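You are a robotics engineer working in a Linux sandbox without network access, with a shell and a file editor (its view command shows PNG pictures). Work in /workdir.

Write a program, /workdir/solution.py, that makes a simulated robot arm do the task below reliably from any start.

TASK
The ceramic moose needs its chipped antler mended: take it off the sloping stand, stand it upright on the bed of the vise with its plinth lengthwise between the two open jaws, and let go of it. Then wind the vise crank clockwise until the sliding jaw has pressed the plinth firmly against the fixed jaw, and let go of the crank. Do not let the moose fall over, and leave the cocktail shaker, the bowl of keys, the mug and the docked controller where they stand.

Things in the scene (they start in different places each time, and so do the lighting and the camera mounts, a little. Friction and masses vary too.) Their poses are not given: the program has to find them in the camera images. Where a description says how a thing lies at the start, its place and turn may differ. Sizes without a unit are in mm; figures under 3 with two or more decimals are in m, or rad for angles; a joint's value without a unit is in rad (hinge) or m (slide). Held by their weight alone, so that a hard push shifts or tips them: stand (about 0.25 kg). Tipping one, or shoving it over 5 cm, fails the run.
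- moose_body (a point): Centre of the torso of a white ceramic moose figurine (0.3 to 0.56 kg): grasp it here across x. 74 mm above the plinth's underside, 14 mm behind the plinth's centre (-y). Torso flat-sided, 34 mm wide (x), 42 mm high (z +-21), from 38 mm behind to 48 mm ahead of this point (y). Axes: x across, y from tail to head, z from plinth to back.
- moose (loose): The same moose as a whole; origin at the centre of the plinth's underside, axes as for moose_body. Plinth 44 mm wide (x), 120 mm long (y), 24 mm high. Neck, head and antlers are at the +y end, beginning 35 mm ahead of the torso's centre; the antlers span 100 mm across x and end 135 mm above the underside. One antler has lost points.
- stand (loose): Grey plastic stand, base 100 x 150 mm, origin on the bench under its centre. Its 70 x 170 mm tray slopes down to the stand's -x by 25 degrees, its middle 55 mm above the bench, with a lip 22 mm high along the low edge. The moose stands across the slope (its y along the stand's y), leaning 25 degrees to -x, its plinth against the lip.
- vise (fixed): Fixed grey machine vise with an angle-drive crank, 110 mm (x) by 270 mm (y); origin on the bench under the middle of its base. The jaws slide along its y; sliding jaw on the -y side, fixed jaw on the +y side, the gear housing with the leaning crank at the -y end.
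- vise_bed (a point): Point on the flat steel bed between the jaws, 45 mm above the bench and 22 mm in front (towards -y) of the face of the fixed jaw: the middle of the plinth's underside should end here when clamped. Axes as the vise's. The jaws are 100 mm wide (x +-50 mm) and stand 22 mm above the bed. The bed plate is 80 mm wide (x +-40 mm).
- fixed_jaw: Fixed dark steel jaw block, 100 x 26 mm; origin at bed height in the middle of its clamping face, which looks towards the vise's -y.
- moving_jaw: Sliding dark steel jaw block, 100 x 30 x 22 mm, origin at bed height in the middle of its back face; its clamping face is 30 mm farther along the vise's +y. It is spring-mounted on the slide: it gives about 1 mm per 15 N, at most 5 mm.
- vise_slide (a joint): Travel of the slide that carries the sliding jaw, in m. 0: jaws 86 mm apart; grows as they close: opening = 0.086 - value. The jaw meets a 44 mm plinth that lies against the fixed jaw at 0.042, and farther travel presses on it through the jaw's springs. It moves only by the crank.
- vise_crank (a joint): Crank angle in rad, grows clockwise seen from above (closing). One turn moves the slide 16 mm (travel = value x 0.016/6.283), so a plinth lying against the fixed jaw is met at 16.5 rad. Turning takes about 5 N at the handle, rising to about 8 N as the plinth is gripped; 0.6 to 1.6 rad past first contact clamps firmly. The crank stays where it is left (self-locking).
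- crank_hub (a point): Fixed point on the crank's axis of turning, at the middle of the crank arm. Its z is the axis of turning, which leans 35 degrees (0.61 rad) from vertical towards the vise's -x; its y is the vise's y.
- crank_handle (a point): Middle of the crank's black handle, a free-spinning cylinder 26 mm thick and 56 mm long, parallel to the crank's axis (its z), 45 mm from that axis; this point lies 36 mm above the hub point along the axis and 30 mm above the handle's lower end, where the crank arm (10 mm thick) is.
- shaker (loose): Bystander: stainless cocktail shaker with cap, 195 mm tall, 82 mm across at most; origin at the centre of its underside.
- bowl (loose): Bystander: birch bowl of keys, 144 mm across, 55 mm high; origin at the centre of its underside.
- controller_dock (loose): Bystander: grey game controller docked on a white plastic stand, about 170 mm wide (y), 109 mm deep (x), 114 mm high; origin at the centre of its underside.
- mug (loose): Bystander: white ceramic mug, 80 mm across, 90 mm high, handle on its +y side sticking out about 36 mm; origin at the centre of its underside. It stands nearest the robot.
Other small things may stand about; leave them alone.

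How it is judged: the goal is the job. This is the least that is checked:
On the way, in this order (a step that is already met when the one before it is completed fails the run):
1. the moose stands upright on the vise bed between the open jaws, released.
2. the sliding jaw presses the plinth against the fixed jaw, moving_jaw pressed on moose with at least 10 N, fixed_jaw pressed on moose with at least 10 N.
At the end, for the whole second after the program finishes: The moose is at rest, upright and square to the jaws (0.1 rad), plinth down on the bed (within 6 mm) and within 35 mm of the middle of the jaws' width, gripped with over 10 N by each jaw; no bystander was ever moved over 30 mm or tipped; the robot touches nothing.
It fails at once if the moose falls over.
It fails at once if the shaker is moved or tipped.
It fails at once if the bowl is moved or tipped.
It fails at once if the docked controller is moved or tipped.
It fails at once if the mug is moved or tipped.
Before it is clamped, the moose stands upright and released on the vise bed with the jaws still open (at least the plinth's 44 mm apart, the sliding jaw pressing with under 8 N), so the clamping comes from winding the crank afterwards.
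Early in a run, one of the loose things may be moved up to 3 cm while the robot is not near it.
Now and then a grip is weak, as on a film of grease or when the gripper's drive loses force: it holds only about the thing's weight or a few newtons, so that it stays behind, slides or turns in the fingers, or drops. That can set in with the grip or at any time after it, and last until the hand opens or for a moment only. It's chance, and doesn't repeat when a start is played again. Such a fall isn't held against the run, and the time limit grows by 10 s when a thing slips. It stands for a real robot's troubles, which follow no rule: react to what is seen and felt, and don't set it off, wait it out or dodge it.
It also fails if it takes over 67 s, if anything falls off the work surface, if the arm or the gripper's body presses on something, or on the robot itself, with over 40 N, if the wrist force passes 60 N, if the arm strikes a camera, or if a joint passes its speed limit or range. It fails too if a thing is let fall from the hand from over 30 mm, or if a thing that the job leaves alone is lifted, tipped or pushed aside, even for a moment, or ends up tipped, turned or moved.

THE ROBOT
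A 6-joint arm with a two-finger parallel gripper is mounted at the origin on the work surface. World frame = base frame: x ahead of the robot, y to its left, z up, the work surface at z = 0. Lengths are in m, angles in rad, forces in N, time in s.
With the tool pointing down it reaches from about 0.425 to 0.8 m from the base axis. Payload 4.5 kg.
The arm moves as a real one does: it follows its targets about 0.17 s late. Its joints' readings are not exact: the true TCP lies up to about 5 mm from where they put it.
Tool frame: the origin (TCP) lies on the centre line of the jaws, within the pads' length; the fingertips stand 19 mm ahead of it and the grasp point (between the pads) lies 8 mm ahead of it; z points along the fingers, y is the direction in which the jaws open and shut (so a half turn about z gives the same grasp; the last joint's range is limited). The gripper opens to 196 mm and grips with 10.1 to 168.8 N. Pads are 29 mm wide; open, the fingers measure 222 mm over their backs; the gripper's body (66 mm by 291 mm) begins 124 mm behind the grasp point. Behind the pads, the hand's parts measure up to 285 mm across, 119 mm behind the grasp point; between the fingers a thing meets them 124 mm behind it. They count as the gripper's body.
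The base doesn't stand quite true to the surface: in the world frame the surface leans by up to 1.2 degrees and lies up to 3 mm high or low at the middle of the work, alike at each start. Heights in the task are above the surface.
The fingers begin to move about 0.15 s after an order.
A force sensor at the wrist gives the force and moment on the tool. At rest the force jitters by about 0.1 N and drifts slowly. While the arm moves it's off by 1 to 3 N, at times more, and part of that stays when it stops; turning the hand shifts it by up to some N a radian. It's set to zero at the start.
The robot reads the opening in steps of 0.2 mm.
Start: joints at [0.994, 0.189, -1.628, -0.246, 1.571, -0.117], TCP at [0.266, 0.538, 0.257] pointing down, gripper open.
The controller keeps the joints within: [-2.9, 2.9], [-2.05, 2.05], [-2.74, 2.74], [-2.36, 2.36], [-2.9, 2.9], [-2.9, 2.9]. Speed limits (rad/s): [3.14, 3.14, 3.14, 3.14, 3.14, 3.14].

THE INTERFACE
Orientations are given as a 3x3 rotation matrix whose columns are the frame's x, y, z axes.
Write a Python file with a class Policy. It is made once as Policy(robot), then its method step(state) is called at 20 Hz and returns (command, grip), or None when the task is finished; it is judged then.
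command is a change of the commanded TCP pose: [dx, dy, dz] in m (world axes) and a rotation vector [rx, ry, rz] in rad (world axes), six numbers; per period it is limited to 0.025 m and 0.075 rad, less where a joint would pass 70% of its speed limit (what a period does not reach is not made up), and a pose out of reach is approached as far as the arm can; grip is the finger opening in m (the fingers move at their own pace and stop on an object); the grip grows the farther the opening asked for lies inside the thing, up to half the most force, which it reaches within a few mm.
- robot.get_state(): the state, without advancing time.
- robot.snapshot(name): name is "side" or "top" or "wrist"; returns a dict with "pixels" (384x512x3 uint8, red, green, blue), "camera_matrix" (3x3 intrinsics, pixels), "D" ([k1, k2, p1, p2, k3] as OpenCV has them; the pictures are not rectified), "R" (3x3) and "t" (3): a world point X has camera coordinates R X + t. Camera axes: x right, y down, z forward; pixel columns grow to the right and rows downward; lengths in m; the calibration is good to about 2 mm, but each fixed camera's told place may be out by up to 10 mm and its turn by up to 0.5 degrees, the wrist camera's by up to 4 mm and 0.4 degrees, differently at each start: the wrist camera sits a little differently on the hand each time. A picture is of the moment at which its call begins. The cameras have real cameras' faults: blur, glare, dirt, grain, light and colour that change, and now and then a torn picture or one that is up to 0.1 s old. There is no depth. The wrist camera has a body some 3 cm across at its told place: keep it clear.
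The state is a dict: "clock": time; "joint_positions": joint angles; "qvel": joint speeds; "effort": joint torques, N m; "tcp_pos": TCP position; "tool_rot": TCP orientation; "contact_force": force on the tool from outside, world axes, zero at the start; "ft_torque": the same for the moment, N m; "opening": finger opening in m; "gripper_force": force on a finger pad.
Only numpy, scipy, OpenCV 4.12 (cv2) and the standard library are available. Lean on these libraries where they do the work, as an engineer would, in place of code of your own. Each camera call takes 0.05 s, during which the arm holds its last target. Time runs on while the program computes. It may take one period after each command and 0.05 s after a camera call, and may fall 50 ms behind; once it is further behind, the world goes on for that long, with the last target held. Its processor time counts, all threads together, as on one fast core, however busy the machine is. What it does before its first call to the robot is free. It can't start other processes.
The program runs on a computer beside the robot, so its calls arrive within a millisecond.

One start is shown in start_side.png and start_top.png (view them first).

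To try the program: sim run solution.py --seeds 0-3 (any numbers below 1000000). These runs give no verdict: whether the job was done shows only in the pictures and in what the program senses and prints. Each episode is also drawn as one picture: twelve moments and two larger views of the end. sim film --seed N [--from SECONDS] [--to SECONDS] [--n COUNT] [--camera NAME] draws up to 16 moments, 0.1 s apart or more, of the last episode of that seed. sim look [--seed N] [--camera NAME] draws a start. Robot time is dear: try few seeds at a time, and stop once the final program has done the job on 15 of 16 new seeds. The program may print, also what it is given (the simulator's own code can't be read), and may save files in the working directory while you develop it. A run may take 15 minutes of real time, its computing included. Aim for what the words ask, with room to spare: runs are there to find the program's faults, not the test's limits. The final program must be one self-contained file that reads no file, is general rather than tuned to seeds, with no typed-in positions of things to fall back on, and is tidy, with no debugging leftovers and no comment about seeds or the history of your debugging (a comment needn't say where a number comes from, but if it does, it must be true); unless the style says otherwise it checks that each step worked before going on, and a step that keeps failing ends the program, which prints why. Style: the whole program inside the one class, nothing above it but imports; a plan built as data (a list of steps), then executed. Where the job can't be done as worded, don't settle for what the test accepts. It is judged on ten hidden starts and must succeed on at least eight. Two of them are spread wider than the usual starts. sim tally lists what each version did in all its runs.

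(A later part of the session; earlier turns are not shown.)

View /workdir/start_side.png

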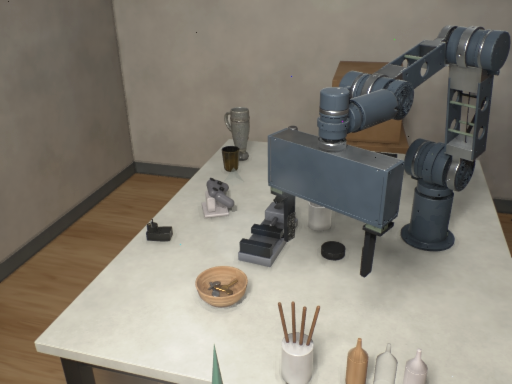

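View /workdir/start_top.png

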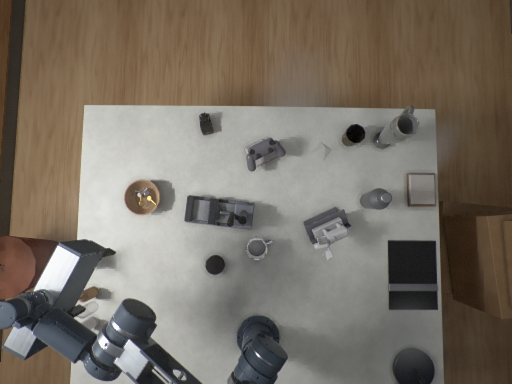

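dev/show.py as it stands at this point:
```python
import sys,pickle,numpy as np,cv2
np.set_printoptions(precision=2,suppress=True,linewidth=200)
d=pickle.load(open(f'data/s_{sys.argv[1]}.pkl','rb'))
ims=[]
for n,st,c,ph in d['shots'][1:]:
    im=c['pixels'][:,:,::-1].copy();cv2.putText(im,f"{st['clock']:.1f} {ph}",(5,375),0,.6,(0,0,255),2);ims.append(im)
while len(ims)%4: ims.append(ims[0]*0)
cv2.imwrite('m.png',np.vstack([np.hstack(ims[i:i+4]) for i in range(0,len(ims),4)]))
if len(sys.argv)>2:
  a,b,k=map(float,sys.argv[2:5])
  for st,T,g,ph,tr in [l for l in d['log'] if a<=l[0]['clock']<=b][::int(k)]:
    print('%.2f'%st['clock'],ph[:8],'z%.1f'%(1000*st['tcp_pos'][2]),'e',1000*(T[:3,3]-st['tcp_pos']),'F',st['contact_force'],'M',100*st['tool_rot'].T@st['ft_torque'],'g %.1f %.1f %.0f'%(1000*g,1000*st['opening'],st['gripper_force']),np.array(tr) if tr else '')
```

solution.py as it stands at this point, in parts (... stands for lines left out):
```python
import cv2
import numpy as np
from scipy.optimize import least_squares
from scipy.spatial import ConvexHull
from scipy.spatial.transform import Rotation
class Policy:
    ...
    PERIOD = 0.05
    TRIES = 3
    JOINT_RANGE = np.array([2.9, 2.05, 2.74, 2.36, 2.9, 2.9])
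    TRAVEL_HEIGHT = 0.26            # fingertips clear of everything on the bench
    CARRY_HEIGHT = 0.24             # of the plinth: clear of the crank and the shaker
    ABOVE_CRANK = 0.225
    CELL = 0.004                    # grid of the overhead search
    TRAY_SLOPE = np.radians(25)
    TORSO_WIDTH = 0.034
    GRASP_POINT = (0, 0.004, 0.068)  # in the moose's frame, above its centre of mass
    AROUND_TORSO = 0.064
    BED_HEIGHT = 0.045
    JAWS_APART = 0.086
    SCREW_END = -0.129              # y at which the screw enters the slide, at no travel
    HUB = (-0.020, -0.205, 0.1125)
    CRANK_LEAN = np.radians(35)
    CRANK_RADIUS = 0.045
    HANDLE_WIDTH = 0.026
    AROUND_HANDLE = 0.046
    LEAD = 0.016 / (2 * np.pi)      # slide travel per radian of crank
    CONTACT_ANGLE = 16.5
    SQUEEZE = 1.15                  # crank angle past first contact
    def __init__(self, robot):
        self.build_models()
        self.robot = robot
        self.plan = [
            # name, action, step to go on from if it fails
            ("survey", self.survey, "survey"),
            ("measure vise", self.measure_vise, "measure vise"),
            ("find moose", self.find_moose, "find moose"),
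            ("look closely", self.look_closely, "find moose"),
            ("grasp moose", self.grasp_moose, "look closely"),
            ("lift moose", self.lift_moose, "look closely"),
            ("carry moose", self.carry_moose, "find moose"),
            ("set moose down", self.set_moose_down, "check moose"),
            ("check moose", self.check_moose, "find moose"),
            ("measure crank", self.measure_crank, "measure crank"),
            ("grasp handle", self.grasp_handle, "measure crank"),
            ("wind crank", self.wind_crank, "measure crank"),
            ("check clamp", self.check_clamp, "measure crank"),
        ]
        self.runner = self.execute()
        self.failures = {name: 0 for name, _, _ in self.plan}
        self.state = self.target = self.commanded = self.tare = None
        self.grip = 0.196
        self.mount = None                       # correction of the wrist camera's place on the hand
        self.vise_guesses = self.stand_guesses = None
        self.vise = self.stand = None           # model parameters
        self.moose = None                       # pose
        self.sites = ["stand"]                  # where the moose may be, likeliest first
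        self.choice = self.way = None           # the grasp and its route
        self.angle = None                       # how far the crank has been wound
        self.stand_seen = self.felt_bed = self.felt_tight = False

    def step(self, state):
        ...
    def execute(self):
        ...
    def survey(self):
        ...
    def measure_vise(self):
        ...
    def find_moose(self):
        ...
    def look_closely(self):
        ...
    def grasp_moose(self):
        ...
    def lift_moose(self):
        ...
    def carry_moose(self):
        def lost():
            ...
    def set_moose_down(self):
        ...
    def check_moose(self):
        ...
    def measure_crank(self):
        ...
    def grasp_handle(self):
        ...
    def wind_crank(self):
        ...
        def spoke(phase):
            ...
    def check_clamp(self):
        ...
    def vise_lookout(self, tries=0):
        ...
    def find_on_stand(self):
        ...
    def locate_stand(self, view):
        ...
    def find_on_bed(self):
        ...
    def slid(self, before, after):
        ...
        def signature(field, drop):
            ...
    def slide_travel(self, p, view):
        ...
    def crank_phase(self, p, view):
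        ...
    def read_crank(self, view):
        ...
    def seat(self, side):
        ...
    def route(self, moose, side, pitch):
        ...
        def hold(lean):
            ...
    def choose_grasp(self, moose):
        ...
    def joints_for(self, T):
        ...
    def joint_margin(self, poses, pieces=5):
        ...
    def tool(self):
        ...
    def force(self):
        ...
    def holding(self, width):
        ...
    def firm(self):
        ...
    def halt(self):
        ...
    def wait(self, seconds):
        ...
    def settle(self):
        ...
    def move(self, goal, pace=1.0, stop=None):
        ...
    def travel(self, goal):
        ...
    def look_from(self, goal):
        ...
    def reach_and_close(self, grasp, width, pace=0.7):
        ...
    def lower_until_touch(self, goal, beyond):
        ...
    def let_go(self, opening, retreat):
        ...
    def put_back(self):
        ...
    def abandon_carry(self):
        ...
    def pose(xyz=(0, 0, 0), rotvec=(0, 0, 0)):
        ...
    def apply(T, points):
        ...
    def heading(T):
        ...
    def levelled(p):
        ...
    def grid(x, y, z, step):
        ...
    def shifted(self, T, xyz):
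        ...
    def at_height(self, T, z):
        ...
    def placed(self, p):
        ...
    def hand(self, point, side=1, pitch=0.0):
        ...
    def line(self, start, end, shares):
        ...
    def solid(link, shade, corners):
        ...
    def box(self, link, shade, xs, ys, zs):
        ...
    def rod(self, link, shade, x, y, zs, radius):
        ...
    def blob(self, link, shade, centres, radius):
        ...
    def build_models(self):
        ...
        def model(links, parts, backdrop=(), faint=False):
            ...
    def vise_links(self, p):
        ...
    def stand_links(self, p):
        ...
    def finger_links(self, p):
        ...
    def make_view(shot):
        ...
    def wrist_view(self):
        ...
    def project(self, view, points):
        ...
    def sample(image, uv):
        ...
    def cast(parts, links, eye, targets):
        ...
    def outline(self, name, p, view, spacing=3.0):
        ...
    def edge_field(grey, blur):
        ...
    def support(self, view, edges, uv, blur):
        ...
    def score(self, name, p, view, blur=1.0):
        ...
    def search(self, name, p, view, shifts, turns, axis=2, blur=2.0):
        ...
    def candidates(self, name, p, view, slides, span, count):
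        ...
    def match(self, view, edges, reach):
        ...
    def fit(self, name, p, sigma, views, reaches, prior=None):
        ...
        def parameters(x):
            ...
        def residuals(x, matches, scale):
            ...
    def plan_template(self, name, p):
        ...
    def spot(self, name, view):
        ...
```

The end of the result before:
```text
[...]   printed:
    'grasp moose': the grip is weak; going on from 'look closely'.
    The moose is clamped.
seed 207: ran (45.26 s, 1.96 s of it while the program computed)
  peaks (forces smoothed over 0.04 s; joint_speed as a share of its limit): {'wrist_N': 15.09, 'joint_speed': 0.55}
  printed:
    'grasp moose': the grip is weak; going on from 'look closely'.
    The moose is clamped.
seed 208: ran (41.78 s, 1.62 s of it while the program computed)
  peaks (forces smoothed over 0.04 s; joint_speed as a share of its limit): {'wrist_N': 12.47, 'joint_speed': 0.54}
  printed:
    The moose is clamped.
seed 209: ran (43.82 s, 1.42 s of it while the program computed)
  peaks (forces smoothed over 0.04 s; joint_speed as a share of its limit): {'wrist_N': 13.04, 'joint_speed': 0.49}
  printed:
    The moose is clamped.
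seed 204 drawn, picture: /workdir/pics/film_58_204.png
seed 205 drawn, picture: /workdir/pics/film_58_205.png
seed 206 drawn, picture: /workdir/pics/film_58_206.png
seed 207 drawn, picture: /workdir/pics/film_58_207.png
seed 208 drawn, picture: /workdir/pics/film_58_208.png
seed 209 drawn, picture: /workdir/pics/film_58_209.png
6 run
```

```bash
cd /workdir && sim run solution.py --seeds 210-215; python3 - <<'E'
import cv2,glob,numpy as np,os
ims=[]
for s in range(200,216):
    f=max(glob.glob(f'pics/film_*_{s}.png'),key=os.path.getmtime)
    im=cv2.imread(f)[675:975,0:600].copy(); cv2.putText(im,str(s),(5,290),0,.8,(0,0,255),2); ims.append(cv2.resize(im,(480,240)))
cv2.imwrite('m.png',np.vstack([np.hstack(ims[i:i+4]) for i in range(0,16,4)]))
E
```

View /workdir/m.png

```text
seed 210: ran (39.49 s, 1.44 s of it while the program computed)
  peaks (forces smoothed over 0.04 s; joint_speed as a share of its limit): {'wrist_N': 15.74, 'joint_speed': 0.44}
  printed:
    The moose is clamped.
seed 211: ran (43.83 s, 1.88 s of it while the program computed)
  peaks (forces smoothed over 0.04 s; joint_speed as a share of its limit): {'wrist_N': 14.01, 'joint_speed': 0.56}
  printed:
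    'grasp moose': the grip is weak; going on from 'look closely'.
    The moose is clamped.
seed 212: ran (41.8 s, 1.4 s of it while the program computed)
  peaks (forces smoothed over 0.04 s; joint_speed as a share of its limit): {'wrist_N': 14.29, 'joint_speed': 0.44}
  printed:
    The moose is clamped.
seed 213: ran (39.98 s, 1.38 s of it while the program computed)
  peaks (forces smoothed over 0.04 s; joint_speed as a share of its limit): {'wrist_N': 12.55, 'joint_speed': 0.5}
  printed:
    The moose is clamped.
seed 214: ran (64.95 s, 1.7 s of it while the program computed)
  peaks (forces smoothed over 0.04 s; joint_speed as a share of its limit): {'wrist_N': 12.92, 'joint_speed': 0.48}
  printed:
    'grasp moose': the grip is weak; going on from 'look closely'.
    'check clamp': the moose is not seen standing in the jaws; going on from 'measure crank'.
    'check clamp': the moose is not seen standing in the jaws; going on from 'measure crank'.
    'check clamp': the moose is not seen standing in the jaws; going on from 'measure crank'.
    Giving up at 'check clamp': the moose is not seen standing in the jaws.
seed 215: ran (38.88 s, 1.38 s of it while the program computed)
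  peaks (forces smoothed over 0.04 s; joint_speed as a share of its limit): {'wrist_N': 13.87, 'joint_speed': 0.55}
  printed:
    The moose is clamped.
seed 210 drawn, picture: /workdir/pics/film_64_210.png
seed 211 drawn, picture: /workdir/pics/film_64_211.png
seed 212 drawn, picture: /workdir/pics/film_64_212.png
seed 213 drawn, picture: /workdir/pics/film_64_213.png
seed 214 drawn, picture: /workdir/pics/film_64_214.png
seed 215 drawn, picture: /workdir/pics/film_64_215.png
6 run
```

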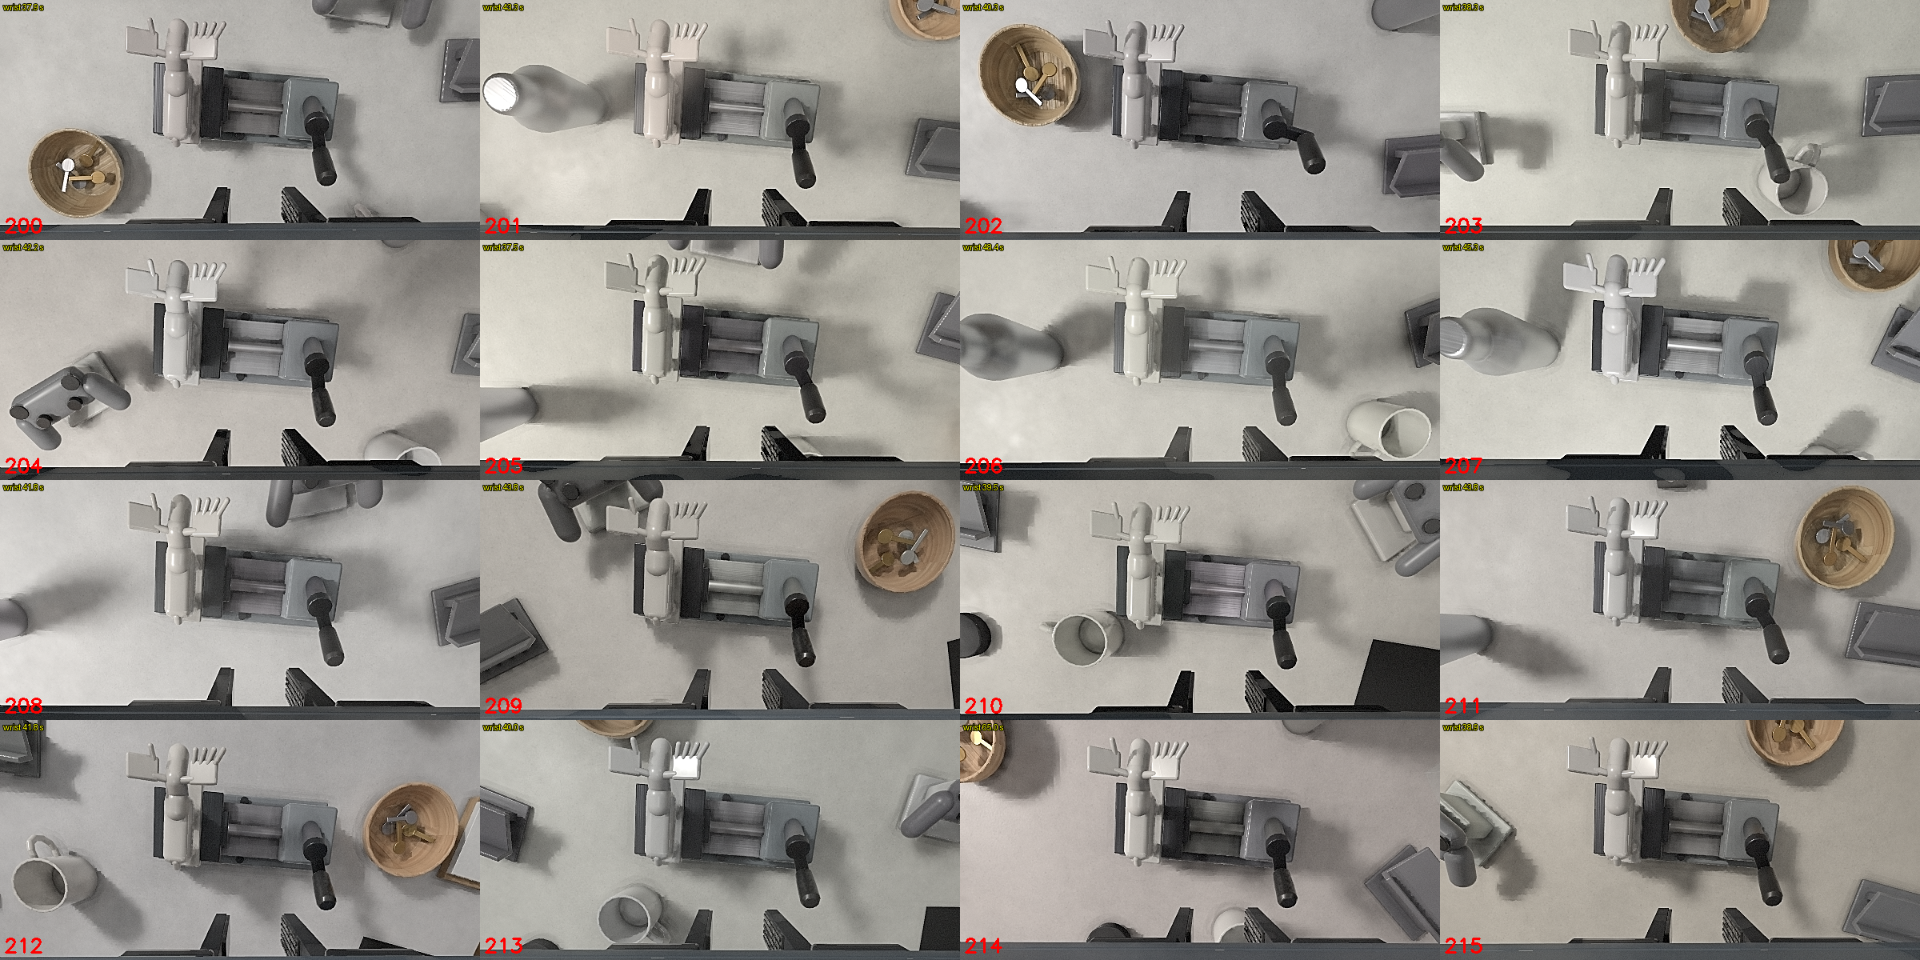

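```bash
cd /workdir && cat solution.py dev/log.py > dev/run.py && cat >> dev/run.py <<'E'

L2=Policy
class Policy(L2):
    def read_crank(s,v):
        r=super().read_crank(v); print('%.1f crank'%s.state['clock'],r,'angle',s.angle,'phase',s.vise[7],'tight',s.felt_tight); return r
    def find_on_bed(s):
        r=yield from super().find_on_bed(); print('seat',s.seat(s.choice[0])[:3,3],s.heading(s.seat(s.choice[0])),s.felt_bed); return r
E
sim run dev/run.py --seeds 202,214
```

```text
seed 202: ran (40.15 s, 1.35 s of it while the program computed)
  peaks (forces smoothed over 0.04 s; joint_speed as a share of its limit): {'wrist_N': 13.46, 'joint_speed': 0.56}
  printed:
    22.6 moose on bed [ 0.5551  0.3114  0.0401  0.0023  0.0042 -1.4244] 0.34629926
    seat [0.5546 0.3087 0.0403] -1.4321511338769342 True
    22.6 crank True angle 3.3379421944391607 phase 0.12119142652857236 tight False
    38.8 crank True angle 17.475109135593243 phase 1.8061698889231772 tight False
    38.8 moose on bed [ 0.5541  0.3192  0.0396  0.001   0.0036 -1.4319] 0.32904273
    seat [0.5532 0.3187 0.0403] -1.4321511338769342 True
    The moose is clamped.
    saved ff34cb19
seed 214: ran (52.55 s, 1.3 s of it while the program computed)
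  peaks (forces smoothed over 0.04 s; joint_speed as a share of its limit): {'wrist_N': 13.0, 'joint_speed': 0.48}
  printed:
    21.9 moose on bed [ 0.5054  0.1626  0.0384  0.0075 -0.0026 -1.2897] 0.18592413
    seat [0.5125 0.1619 0.0387] -1.2816777481375004 True
    21.9 crank True angle 5.694136684631507 phase -3.1248220108741678 tight False
    36.7 crank True angle 17.671458676442604 phase -3.8440671010559 tight False
    36.7 moose on bed [ 0.4604  0.1544  0.0384  0.0065 -0.0024 -1.1955] 0.06048408
    seat [0.5096 0.1715 0.0387] -1.2816777481375004 True
    'check clamp': the moose is not seen standing in the jaws; going on from 'measure crank'.
    36.7 crank True angle 17.671458676442604 phase -3.8450010879213528 tight False
    43.0 crank True angle 17.867808217291966 phase -3.7146722108806385 tight False
    43.9 moose on bed [ 0.4602  0.1543  0.0384  0.0065 -0.0024 -1.1946] 0.06241463
    seat [0.5096 0.1715 0.0387] -1.2816777481375004 True
    'check clamp': the moose is not seen standing in the jaws; going on from 'measure crank'.
    43.9 crank True angle 17.671458676442604 phase -3.7193201205483284 tight False
    50.2 crank True angle 17.671458676442604 phase -3.602364515155324 tight False
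    51.2 moose on bed [ 0.5037  0.1697  0.0384  0.0068 -0.0026 -1.2805] 0.15904477
    seat [0.5096 0.1715 0.0387] -1.2816777481375004 True
    The moose is clamped.
    saved 00b8a16a
seed 202 drawn, picture: /workdir/pics/film_66_202.png
seed 214 drawn, picture: /workdir/pics/film_66_214.png
2 run
```

```bash
cd /workdir && ls -t data/s_*.pkl | wc -l; cat > dev/ph.py <<'E'
import pickle,glob,os,numpy as np,sys
sys.path.insert(0,'.')
from solution import Policy
import matplotlib; matplotlib.use('Agg'); import matplotlib.pyplot as plt
P=Policy(None)
fs=sorted(glob.glob('data/s_*.pkl'),key=os.path.getmtime)
fig,ax=plt.subplots(6,5,figsize=(20,14)); ax=iter(ax.ravel())
for f in fs:
    d=pickle.load(open(f,'rb')); L=[l for l in d['log'] if l[3]=='wind crank' and l[2]<.03]
    if len(L)<100 or d['vise'] is None or len(d['vise'])!=8: continue
    p=np.array(d['vise']); P.vise=p; hub=P.vise_links(p)[3]; A=hub[:3,:3]
    X=np.array([l[0]['tcp_pos'] for l in L])@A; F=(np.array([l[0]['contact_force'] for l in L])-L[0][0]['contact_force'])@A
    M=np.c_[2*X[:,:2],np.ones(len(X))]; c=np.linalg.lstsq(M,(X[:,:2]**2).sum(1),rcond=None)[0][:2]
    o=X[:,:2]-c; ph=np.unwrap(np.arctan2(-o[:,1],o[:,0])); o/=np.linalg.norm(o,axis=1,keepdims=True)
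    e=-o[:,1]*F[:,0]+o[:,0]*F[:,1]
    ph-=np.round((ph[-1]-2.4)/2/np.pi)*2*np.pi
    out=[]
    for n,st,cam,phs in d['shots']:
        if phs in('measure crank','check clamp','check moose'):
            P.state=st;P.mount=d['mount']
            class R: snapshot=staticmethod(lambda n:cam)
            P.robot=R; v=P.wrist_view(); P.vise=p.copy()
            if P.read_crank(v): out.append(round(float((P.angle-P.vise[7])%(2*np.pi)),2))
    print(f[7:15],'end phase %.2f'%ph[-1],out)
    a=next(ax,None)
    if a: a.plot(ph,e,'.-');a.set_xlim(-2,3.2);a.set_ylim(3,11);a.grid();a.set_title(f[7:15]+str(out[:3]))
plt.tight_layout();plt.savefig('m.png',dpi=90)
E
python3 dev/ph.py
```

View /workdir/m.png

```text
18
Traceback (most recent call last):
  File "/workdir/dev/ph.py", line 4, in <module>
    import matplotlib; matplotlib.use('Agg'); import matplotlib.pyplot as plt
    ^^^^^^^^^^^^^^^^^
ModuleNotFoundError: No module named 'matplotlib'
```

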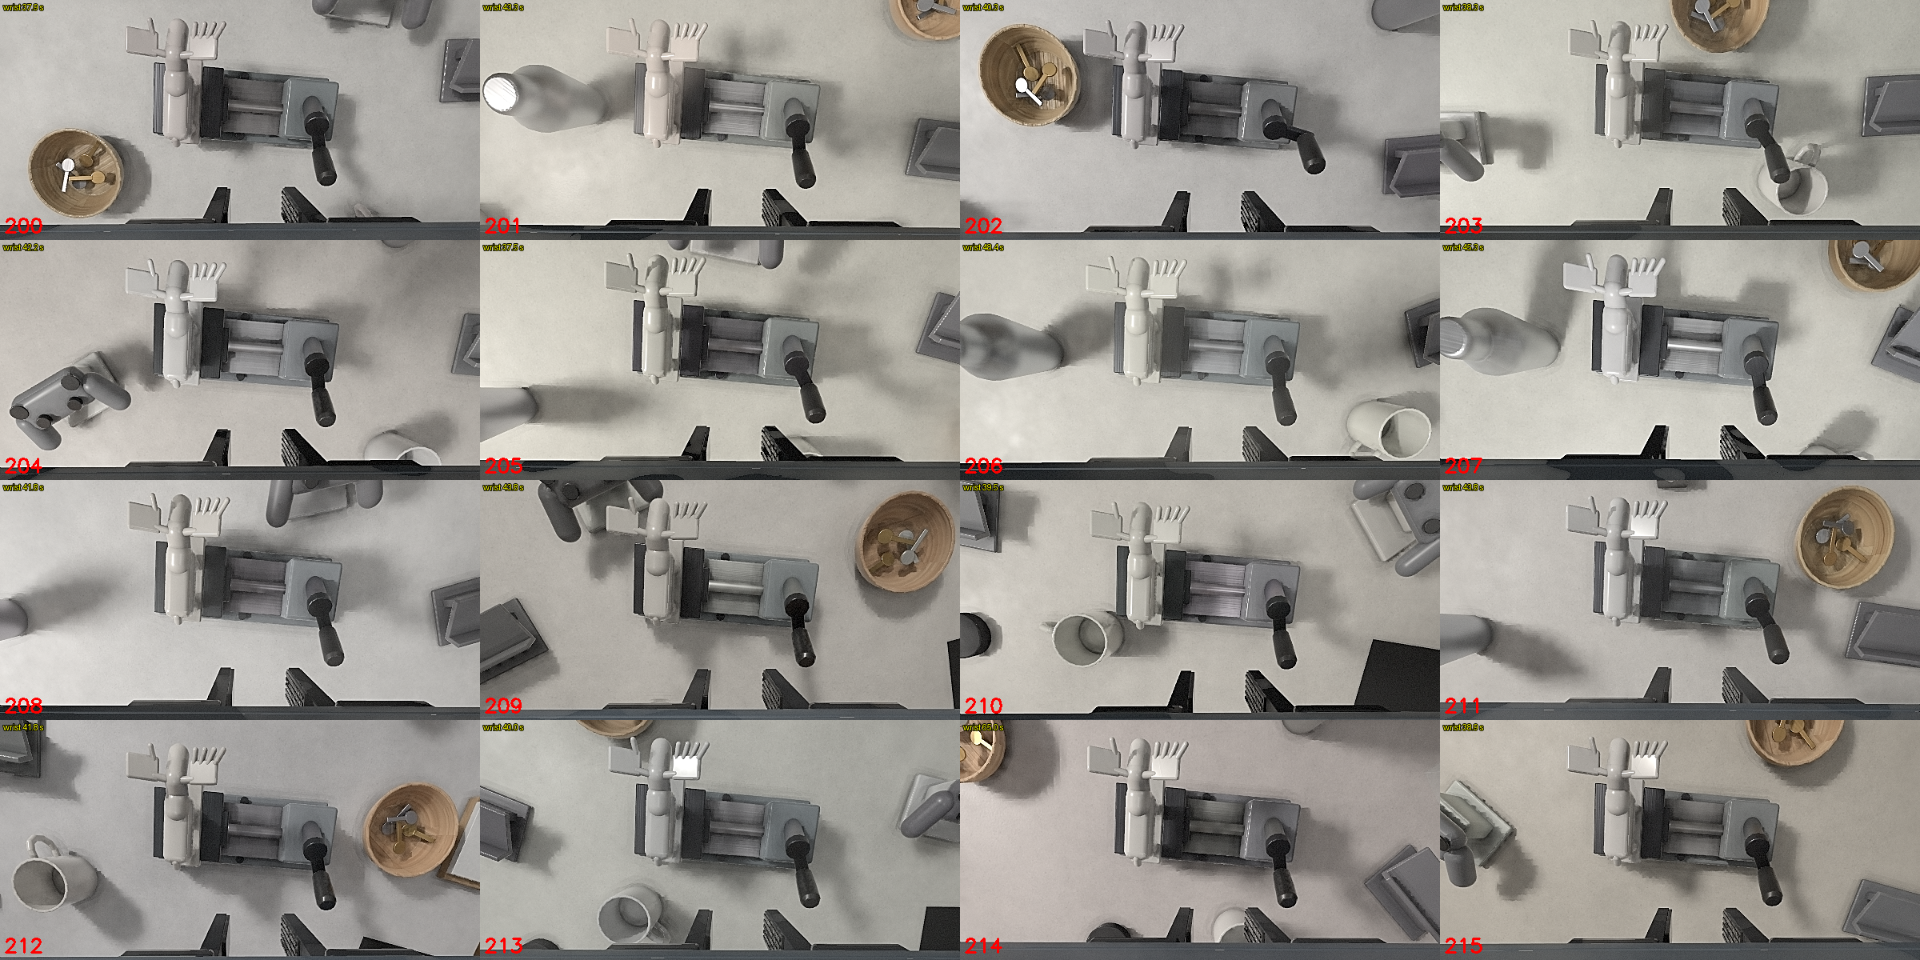

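```bash
cd /workdir && sed -i '/matplotlib/d;/plt\./d;/a=next(ax/d;/if a: a.plot/d' dev/ph.py && cat >> dev/ph.py <<'E'
    base=np.median(e[20:]); print('    ',' '.join('%4.1f'%(np.mean(e[abs(ph-x)<.13])-base) if (abs(ph-x)<.13).any() else '  - ' for x in np.arange(-.5,3,.25)))
print('    ',' '.join('%4.2f'%x for x in np.arange(-.5,3,.25)))
E
python3 dev/ph.py; python3 dev/show.py 00b8a16a
```

View /workdir/m.png

```text
0117ea1c end phase 2.33 [2.41, 2.61, 2.62, 2.62]
      2.5  2.0  2.1  1.7  1.2  0.6  0.2  0.0 -0.1 -0.2 -0.3 -0.4   -    - 
016d4775 end phase 2.32 [2.43, 2.43, 2.43, 2.43]
     -0.2 -0.0 -0.4 -0.4 -0.2 -0.5 -0.4  0.1  0.7  1.3  1.5  2.3   -    - 
ff807e6d end phase 2.01 [2.21, 2.21, 2.34, 2.34]
     -2.7 -3.7 -4.7 -5.0 -5.2 -5.1 -4.0 -2.5 -1.1  0.9  2.3   -    -    - 
00b75acd end phase 2.05 [2.7, 2.7, 2.5, 2.49]
     -0.3 -1.0 -0.8 -1.0 -0.8 -0.6 -0.0  0.8  1.4  1.9  2.3   -    -    - 
01024ee4 end phase 2.73 [2.66, 2.46, 2.4, 2.6]
      2.3  1.9  1.6  0.9  0.1  0.1 -0.8 -0.7 -0.8 -0.9 -0.4 -0.1  0.4  0.9
00a88e18 end phase 1.93 [2.59, 2.59, 2.61, 2.61]
     -2.8 -3.7 -4.6 -5.0 -5.1 -4.4 -3.4 -2.2 -0.3  1.5  2.4   -    -    - 
00318b9c end phase 2.88 [2.55, 2.55, 2.7, 2.5]
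      2.7  3.0  3.1  2.8  2.6  2.4  2.1  1.4  1.1  0.8  0.5 -0.2 -0.0  0.6
021cd5a2 end phase 2.89 [2.5, 2.54, 2.7, 2.7]
      0.5  0.5  0.4  0.3  0.1  0.1 -0.4 -0.1  0.3  0.5  0.9  1.4  1.8  2.7
ffd6b439 end phase 2.24 [2.32, 2.32, 2.29, 2.29]
      3.9  4.3  4.2  3.1  2.3  1.4  0.7  0.3 -0.2 -0.8 -1.0 -1.5   -    - 
01603897 end phase 2.55 [2.53, 2.53, 2.37, 2.37]
      1.6  1.5  1.6  0.7  0.2 -0.3 -0.3 -0.5 -0.4 -0.3  0.2  0.4  0.6   - 
01c28bcb end phase 2.52 [2.5, 2.51, 2.61, 2.61]
     -1.3 -1.3 -1.7 -1.9 -2.0 -1.6 -1.6 -0.5  0.3  1.2  1.9  3.3  3.5   - 
02f36d0d end phase 2.81 [2.65, 2.65, 2.51, 2.51]
      0.2  0.5  0.4  0.7  0.4  0.3  0.0  0.7  1.0  1.1  1.5  1.6  2.0  2.2
01e437fe end phase 2.92 [2.1, 2.1, 2.1, 2.05, 2.13, 2.11]
     -0.1 -0.3 -0.2 -0.8 -0.8 -1.1 -1.1 -0.2 -0.0  0.6  1.2  1.9  2.5  3.6
025a5ce5 end phase 2.69 [2.33, 2.33, 2.25, 2.25]
      0.4 -0.1 -0.0  0.2 -0.2 -0.3 -0.1  0.4  0.6  1.1  1.6  2.0  2.3  2.9
ff34cb19 end phase 1.82 [3.22, 3.22, 3.1, 3.1]
      0.9  1.2  1.0  0.6  0.7  0.6  0.3  0.5  0.4  0.4   -    -    -    - 
00b8a16a end phase 2.71 [2.53, 2.54, 2.67, 2.67, 2.67, 2.75, 2.54, 2.54, 2.42, 2.62]
     -3.4 -4.1 -4.7 -4.5 -4.8 -4.8 -3.5 -2.1 -0.6  0.7  2.6  4.0  2.7  6.0
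     -0.50 -0.25 0.00 0.25 0.50 0.75 1.00 1.25 1.50 1.75 2.00 2.25 2.50 2.75
```

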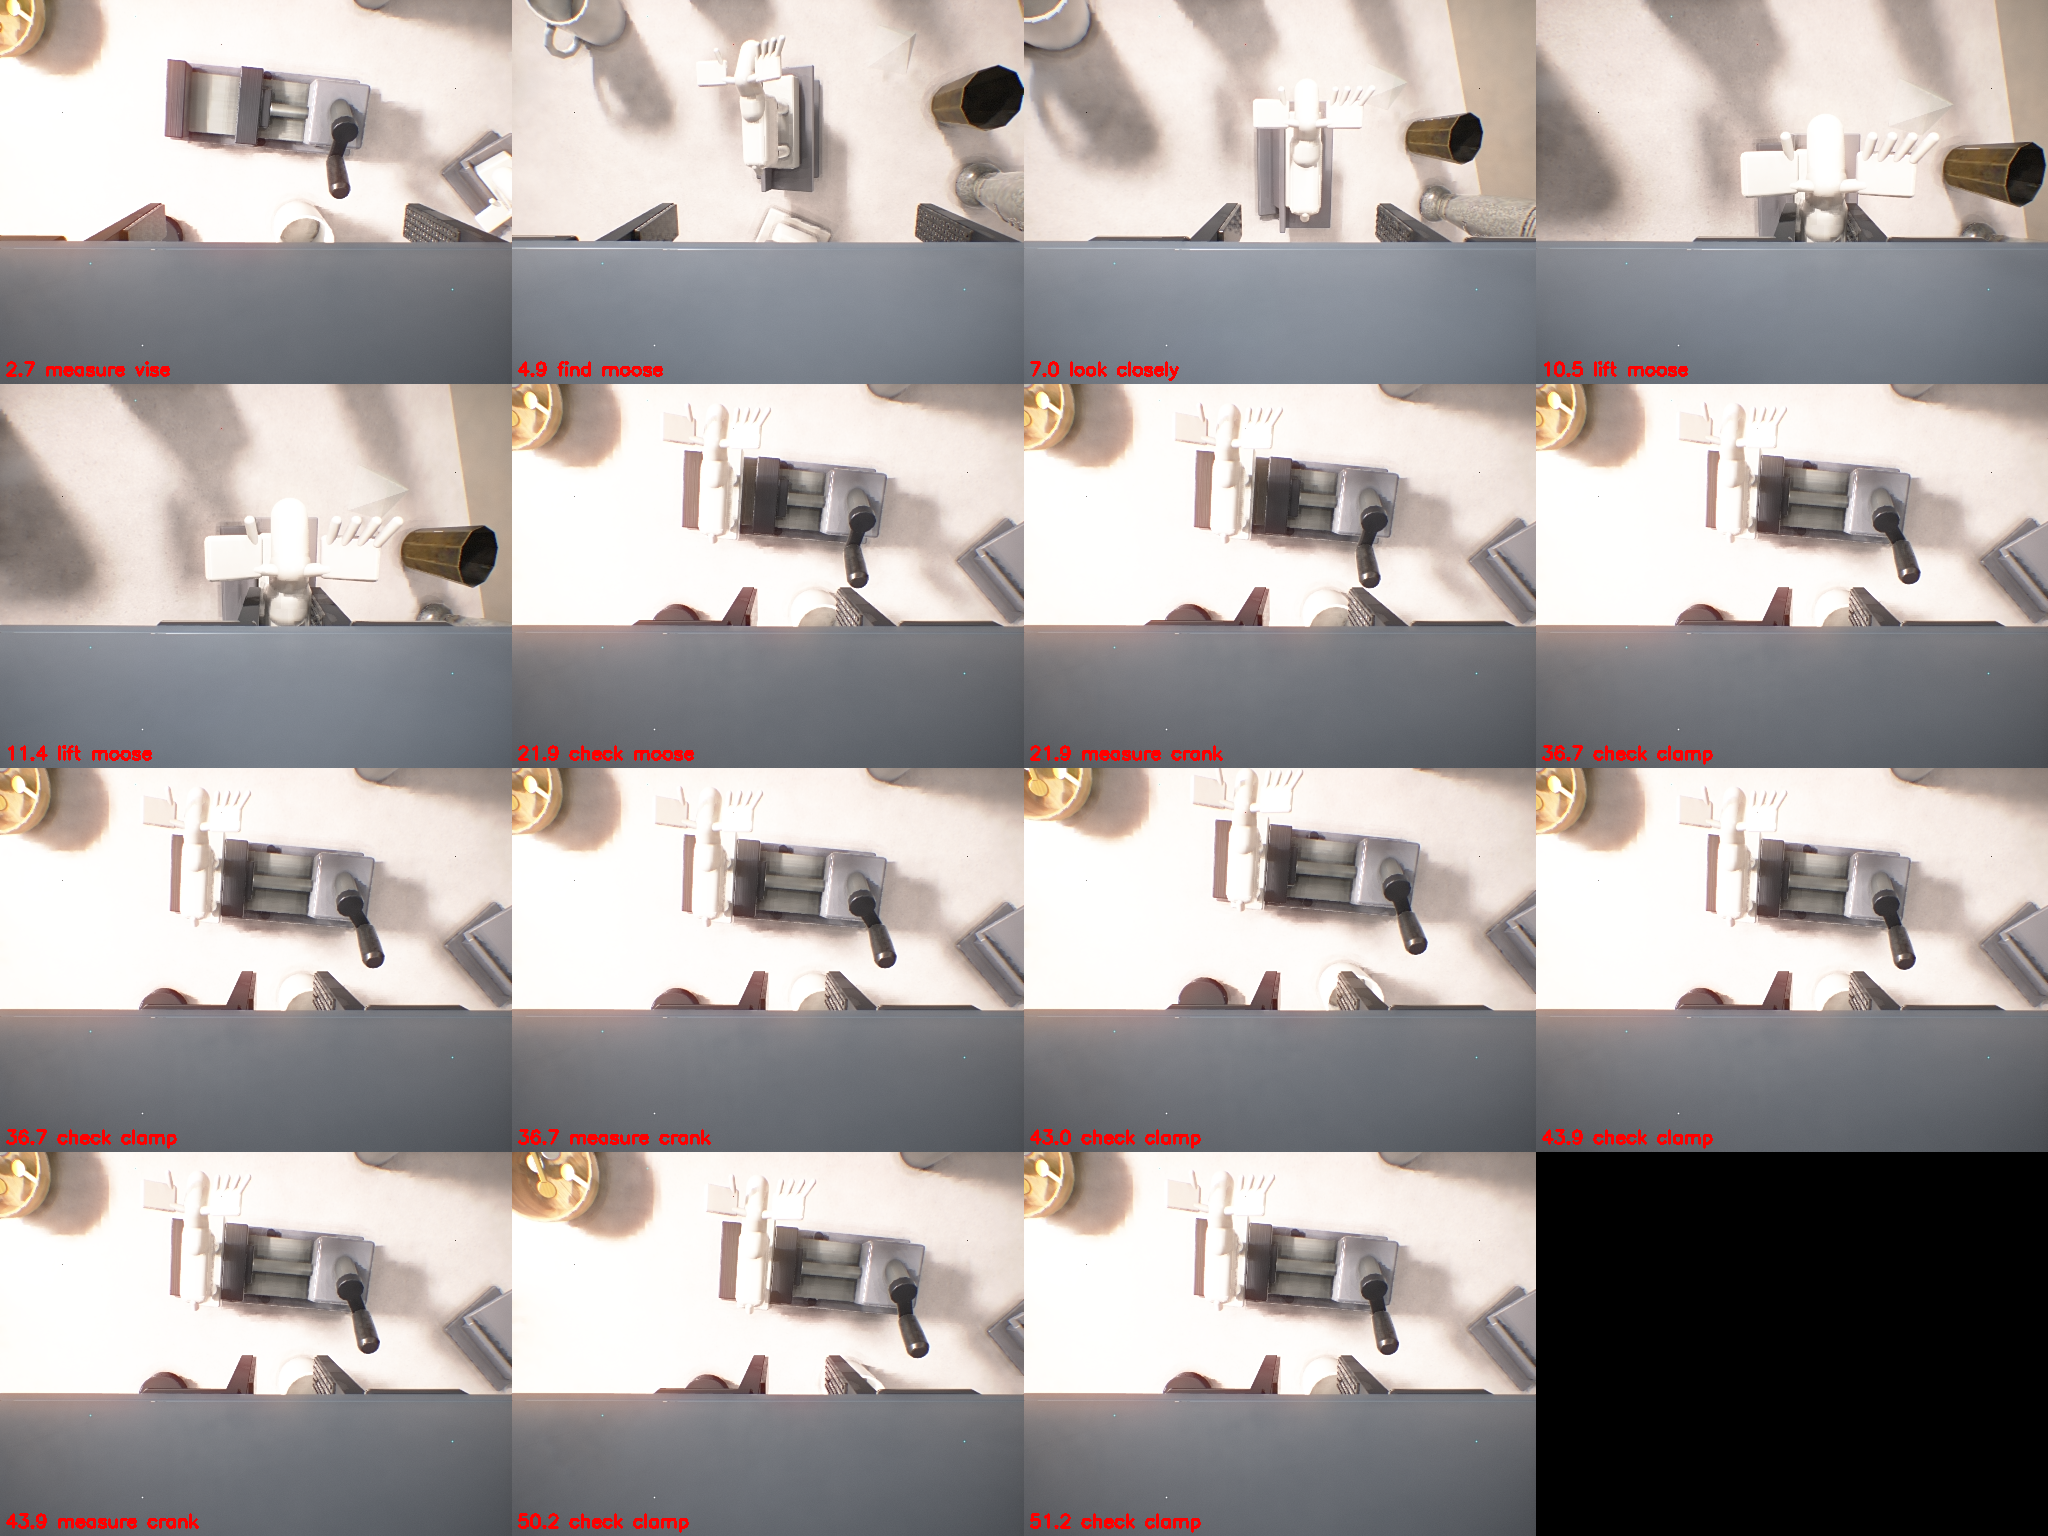

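```bash
cd /workdir && sed -i '/base=np.median/d;/^print(/d' dev/ph.py && cat >> dev/ph.py <<'E'
    m=lambda x:np.mean(e[abs(ph-x)<.11]) if (abs(ph-x)<.11).any() else np.nan
    row=np.array([m(x)-m(x-2*np.pi) for x in np.arange(0,3.1,.2)]); row-=np.nanmean(row[:5]); rows=globals().setdefault('rows',[]); rows.append(row)
    print('    ',' '.join('%4.1f'%x for x in row))
print('ph  ',' '.join('%4.1f'%x for x in np.arange(0,3.1,.2)))
print('med ',' '.join('%4.1f'%x for x in np.nanmedian(rows,0)))
E
python3 dev/ph.py 2>/dev/null
```

```text
0117ea1c end phase 2.33 [2.41, 2.61, 2.62, 2.62]
     -0.0  0.3  0.0 -0.2 -0.1  0.1  0.6  0.8  1.3  1.8  1.8  2.7  3.2  nan  nan  nan
016d4775 end phase 2.32 [2.43, 2.43, 2.43, 2.43]
     -0.2 -0.1  0.6  0.2 -0.5  0.3  1.3  1.3  1.3  2.0  2.0  2.9  3.3  nan  nan  nan
ff807e6d end phase 2.01 [2.21, 2.21, 2.34, 2.34]
     -0.1  0.3  0.1  0.1 -0.4  0.1  1.1  1.4  1.6  1.5  2.1  nan  nan  nan  nan  nan
00b75acd end phase 2.05 [2.7, 2.7, 2.5, 2.49]
     -0.0 -0.2 -0.5  0.4  0.2  0.3  1.2  2.1  1.8  2.0  2.2  nan  nan  nan  nan  nan
01024ee4 end phase 2.73 [2.66, 2.46, 2.4, 2.6]
     -0.3 -0.3 -0.3  0.3  0.6  0.1  0.9  0.8  1.5  1.9  2.4  3.0  3.3  3.5  3.8  nan
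00a88e18 end phase 1.93 [2.59, 2.59, 2.61, 2.61]
     -0.2  0.1  0.2 -0.0 -0.2  0.3 -0.0  0.8  1.6  2.1  1.5  nan  nan  nan  nan  nan
00318b9c end phase 2.88 [2.55, 2.55, 2.7, 2.5]
      0.3 -0.1  0.1 -0.4  0.1  0.5 -0.2  0.6  0.9  1.6  2.3  1.9  2.9  3.5  4.3  nan
021cd5a2 end phase 2.89 [2.5, 2.54, 2.7, 2.7]
     -0.1 -0.2  0.1 -0.1  0.2 -1.0 -0.0  0.8  1.1  1.5  1.9  2.2  3.1  3.1  4.2  nan
ffd6b439 end phase 2.24 [2.32, 2.32, 2.29, 2.29]
      0.4  0.0 -0.2 -0.5  0.3  0.1  0.5  1.2  1.7  1.6  1.8  2.6  nan  nan  nan  nan
01603897 end phase 2.55 [2.53, 2.53, 2.37, 2.37]
      0.3  0.3 -0.1 -0.4 -0.2  0.1  0.5  1.0  1.4  1.4  2.4  2.5  2.4  3.6  nan  nan
01c28bcb end phase 2.52 [2.5, 2.51, 2.61, 2.61]
     -0.0  0.1 -0.1 -0.0 -0.0 -0.2  0.4  0.6  1.5  1.3  1.6  2.7  2.7  3.0  nan  nan
02f36d0d end phase 2.81 [2.65, 2.65, 2.51, 2.51]
     -0.3  0.3  0.1 -0.4  0.3  0.2  0.6  1.4  1.6  2.0  2.3  3.3  3.8  4.1  3.7  nan
01e437fe end phase 2.92 [2.1, 2.1, 2.1, 2.05, 2.13, 2.11]
      0.2  0.1 -0.1  0.2 -0.3  0.1  1.2  1.6  1.7  2.5  2.6  3.0  3.2  3.6  4.9  7.2
025a5ce5 end phase 2.69 [2.33, 2.33, 2.25, 2.25]
      0.2  0.2 -0.1 -0.1 -0.2 -0.0  0.9  1.4  2.0  2.1  2.1  2.4  2.5  3.4  3.7  nan
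ff34cb19 end phase 1.82 [3.22, 3.22, 3.1, 3.1]
      0.3 -0.1 -0.4  0.1  0.2  0.6  0.7  1.4  1.8  2.2  nan  nan  nan  nan  nan  nan
00b8a16a end phase 2.71 [2.53, 2.54, 2.67, 2.67, 2.67, 2.75, 2.54, 2.54, 2.42, 2.62]
     -0.1  0.4  0.3 -0.0 -0.6  0.5  0.6  1.3  1.6  2.4  2.4  2.9  0.9  1.9  3.0  nan
ph    0.0  0.2  0.4  0.6  0.8  1.0  1.2  1.4  1.6  1.8  2.0  2.2  2.4  2.6  2.8  3.0
med  -0.0  0.1 -0.0 -0.0 -0.0  0.1  0.6  1.3  1.6  2.0  2.1  2.7  3.1  3.5  3.8  7.2
```

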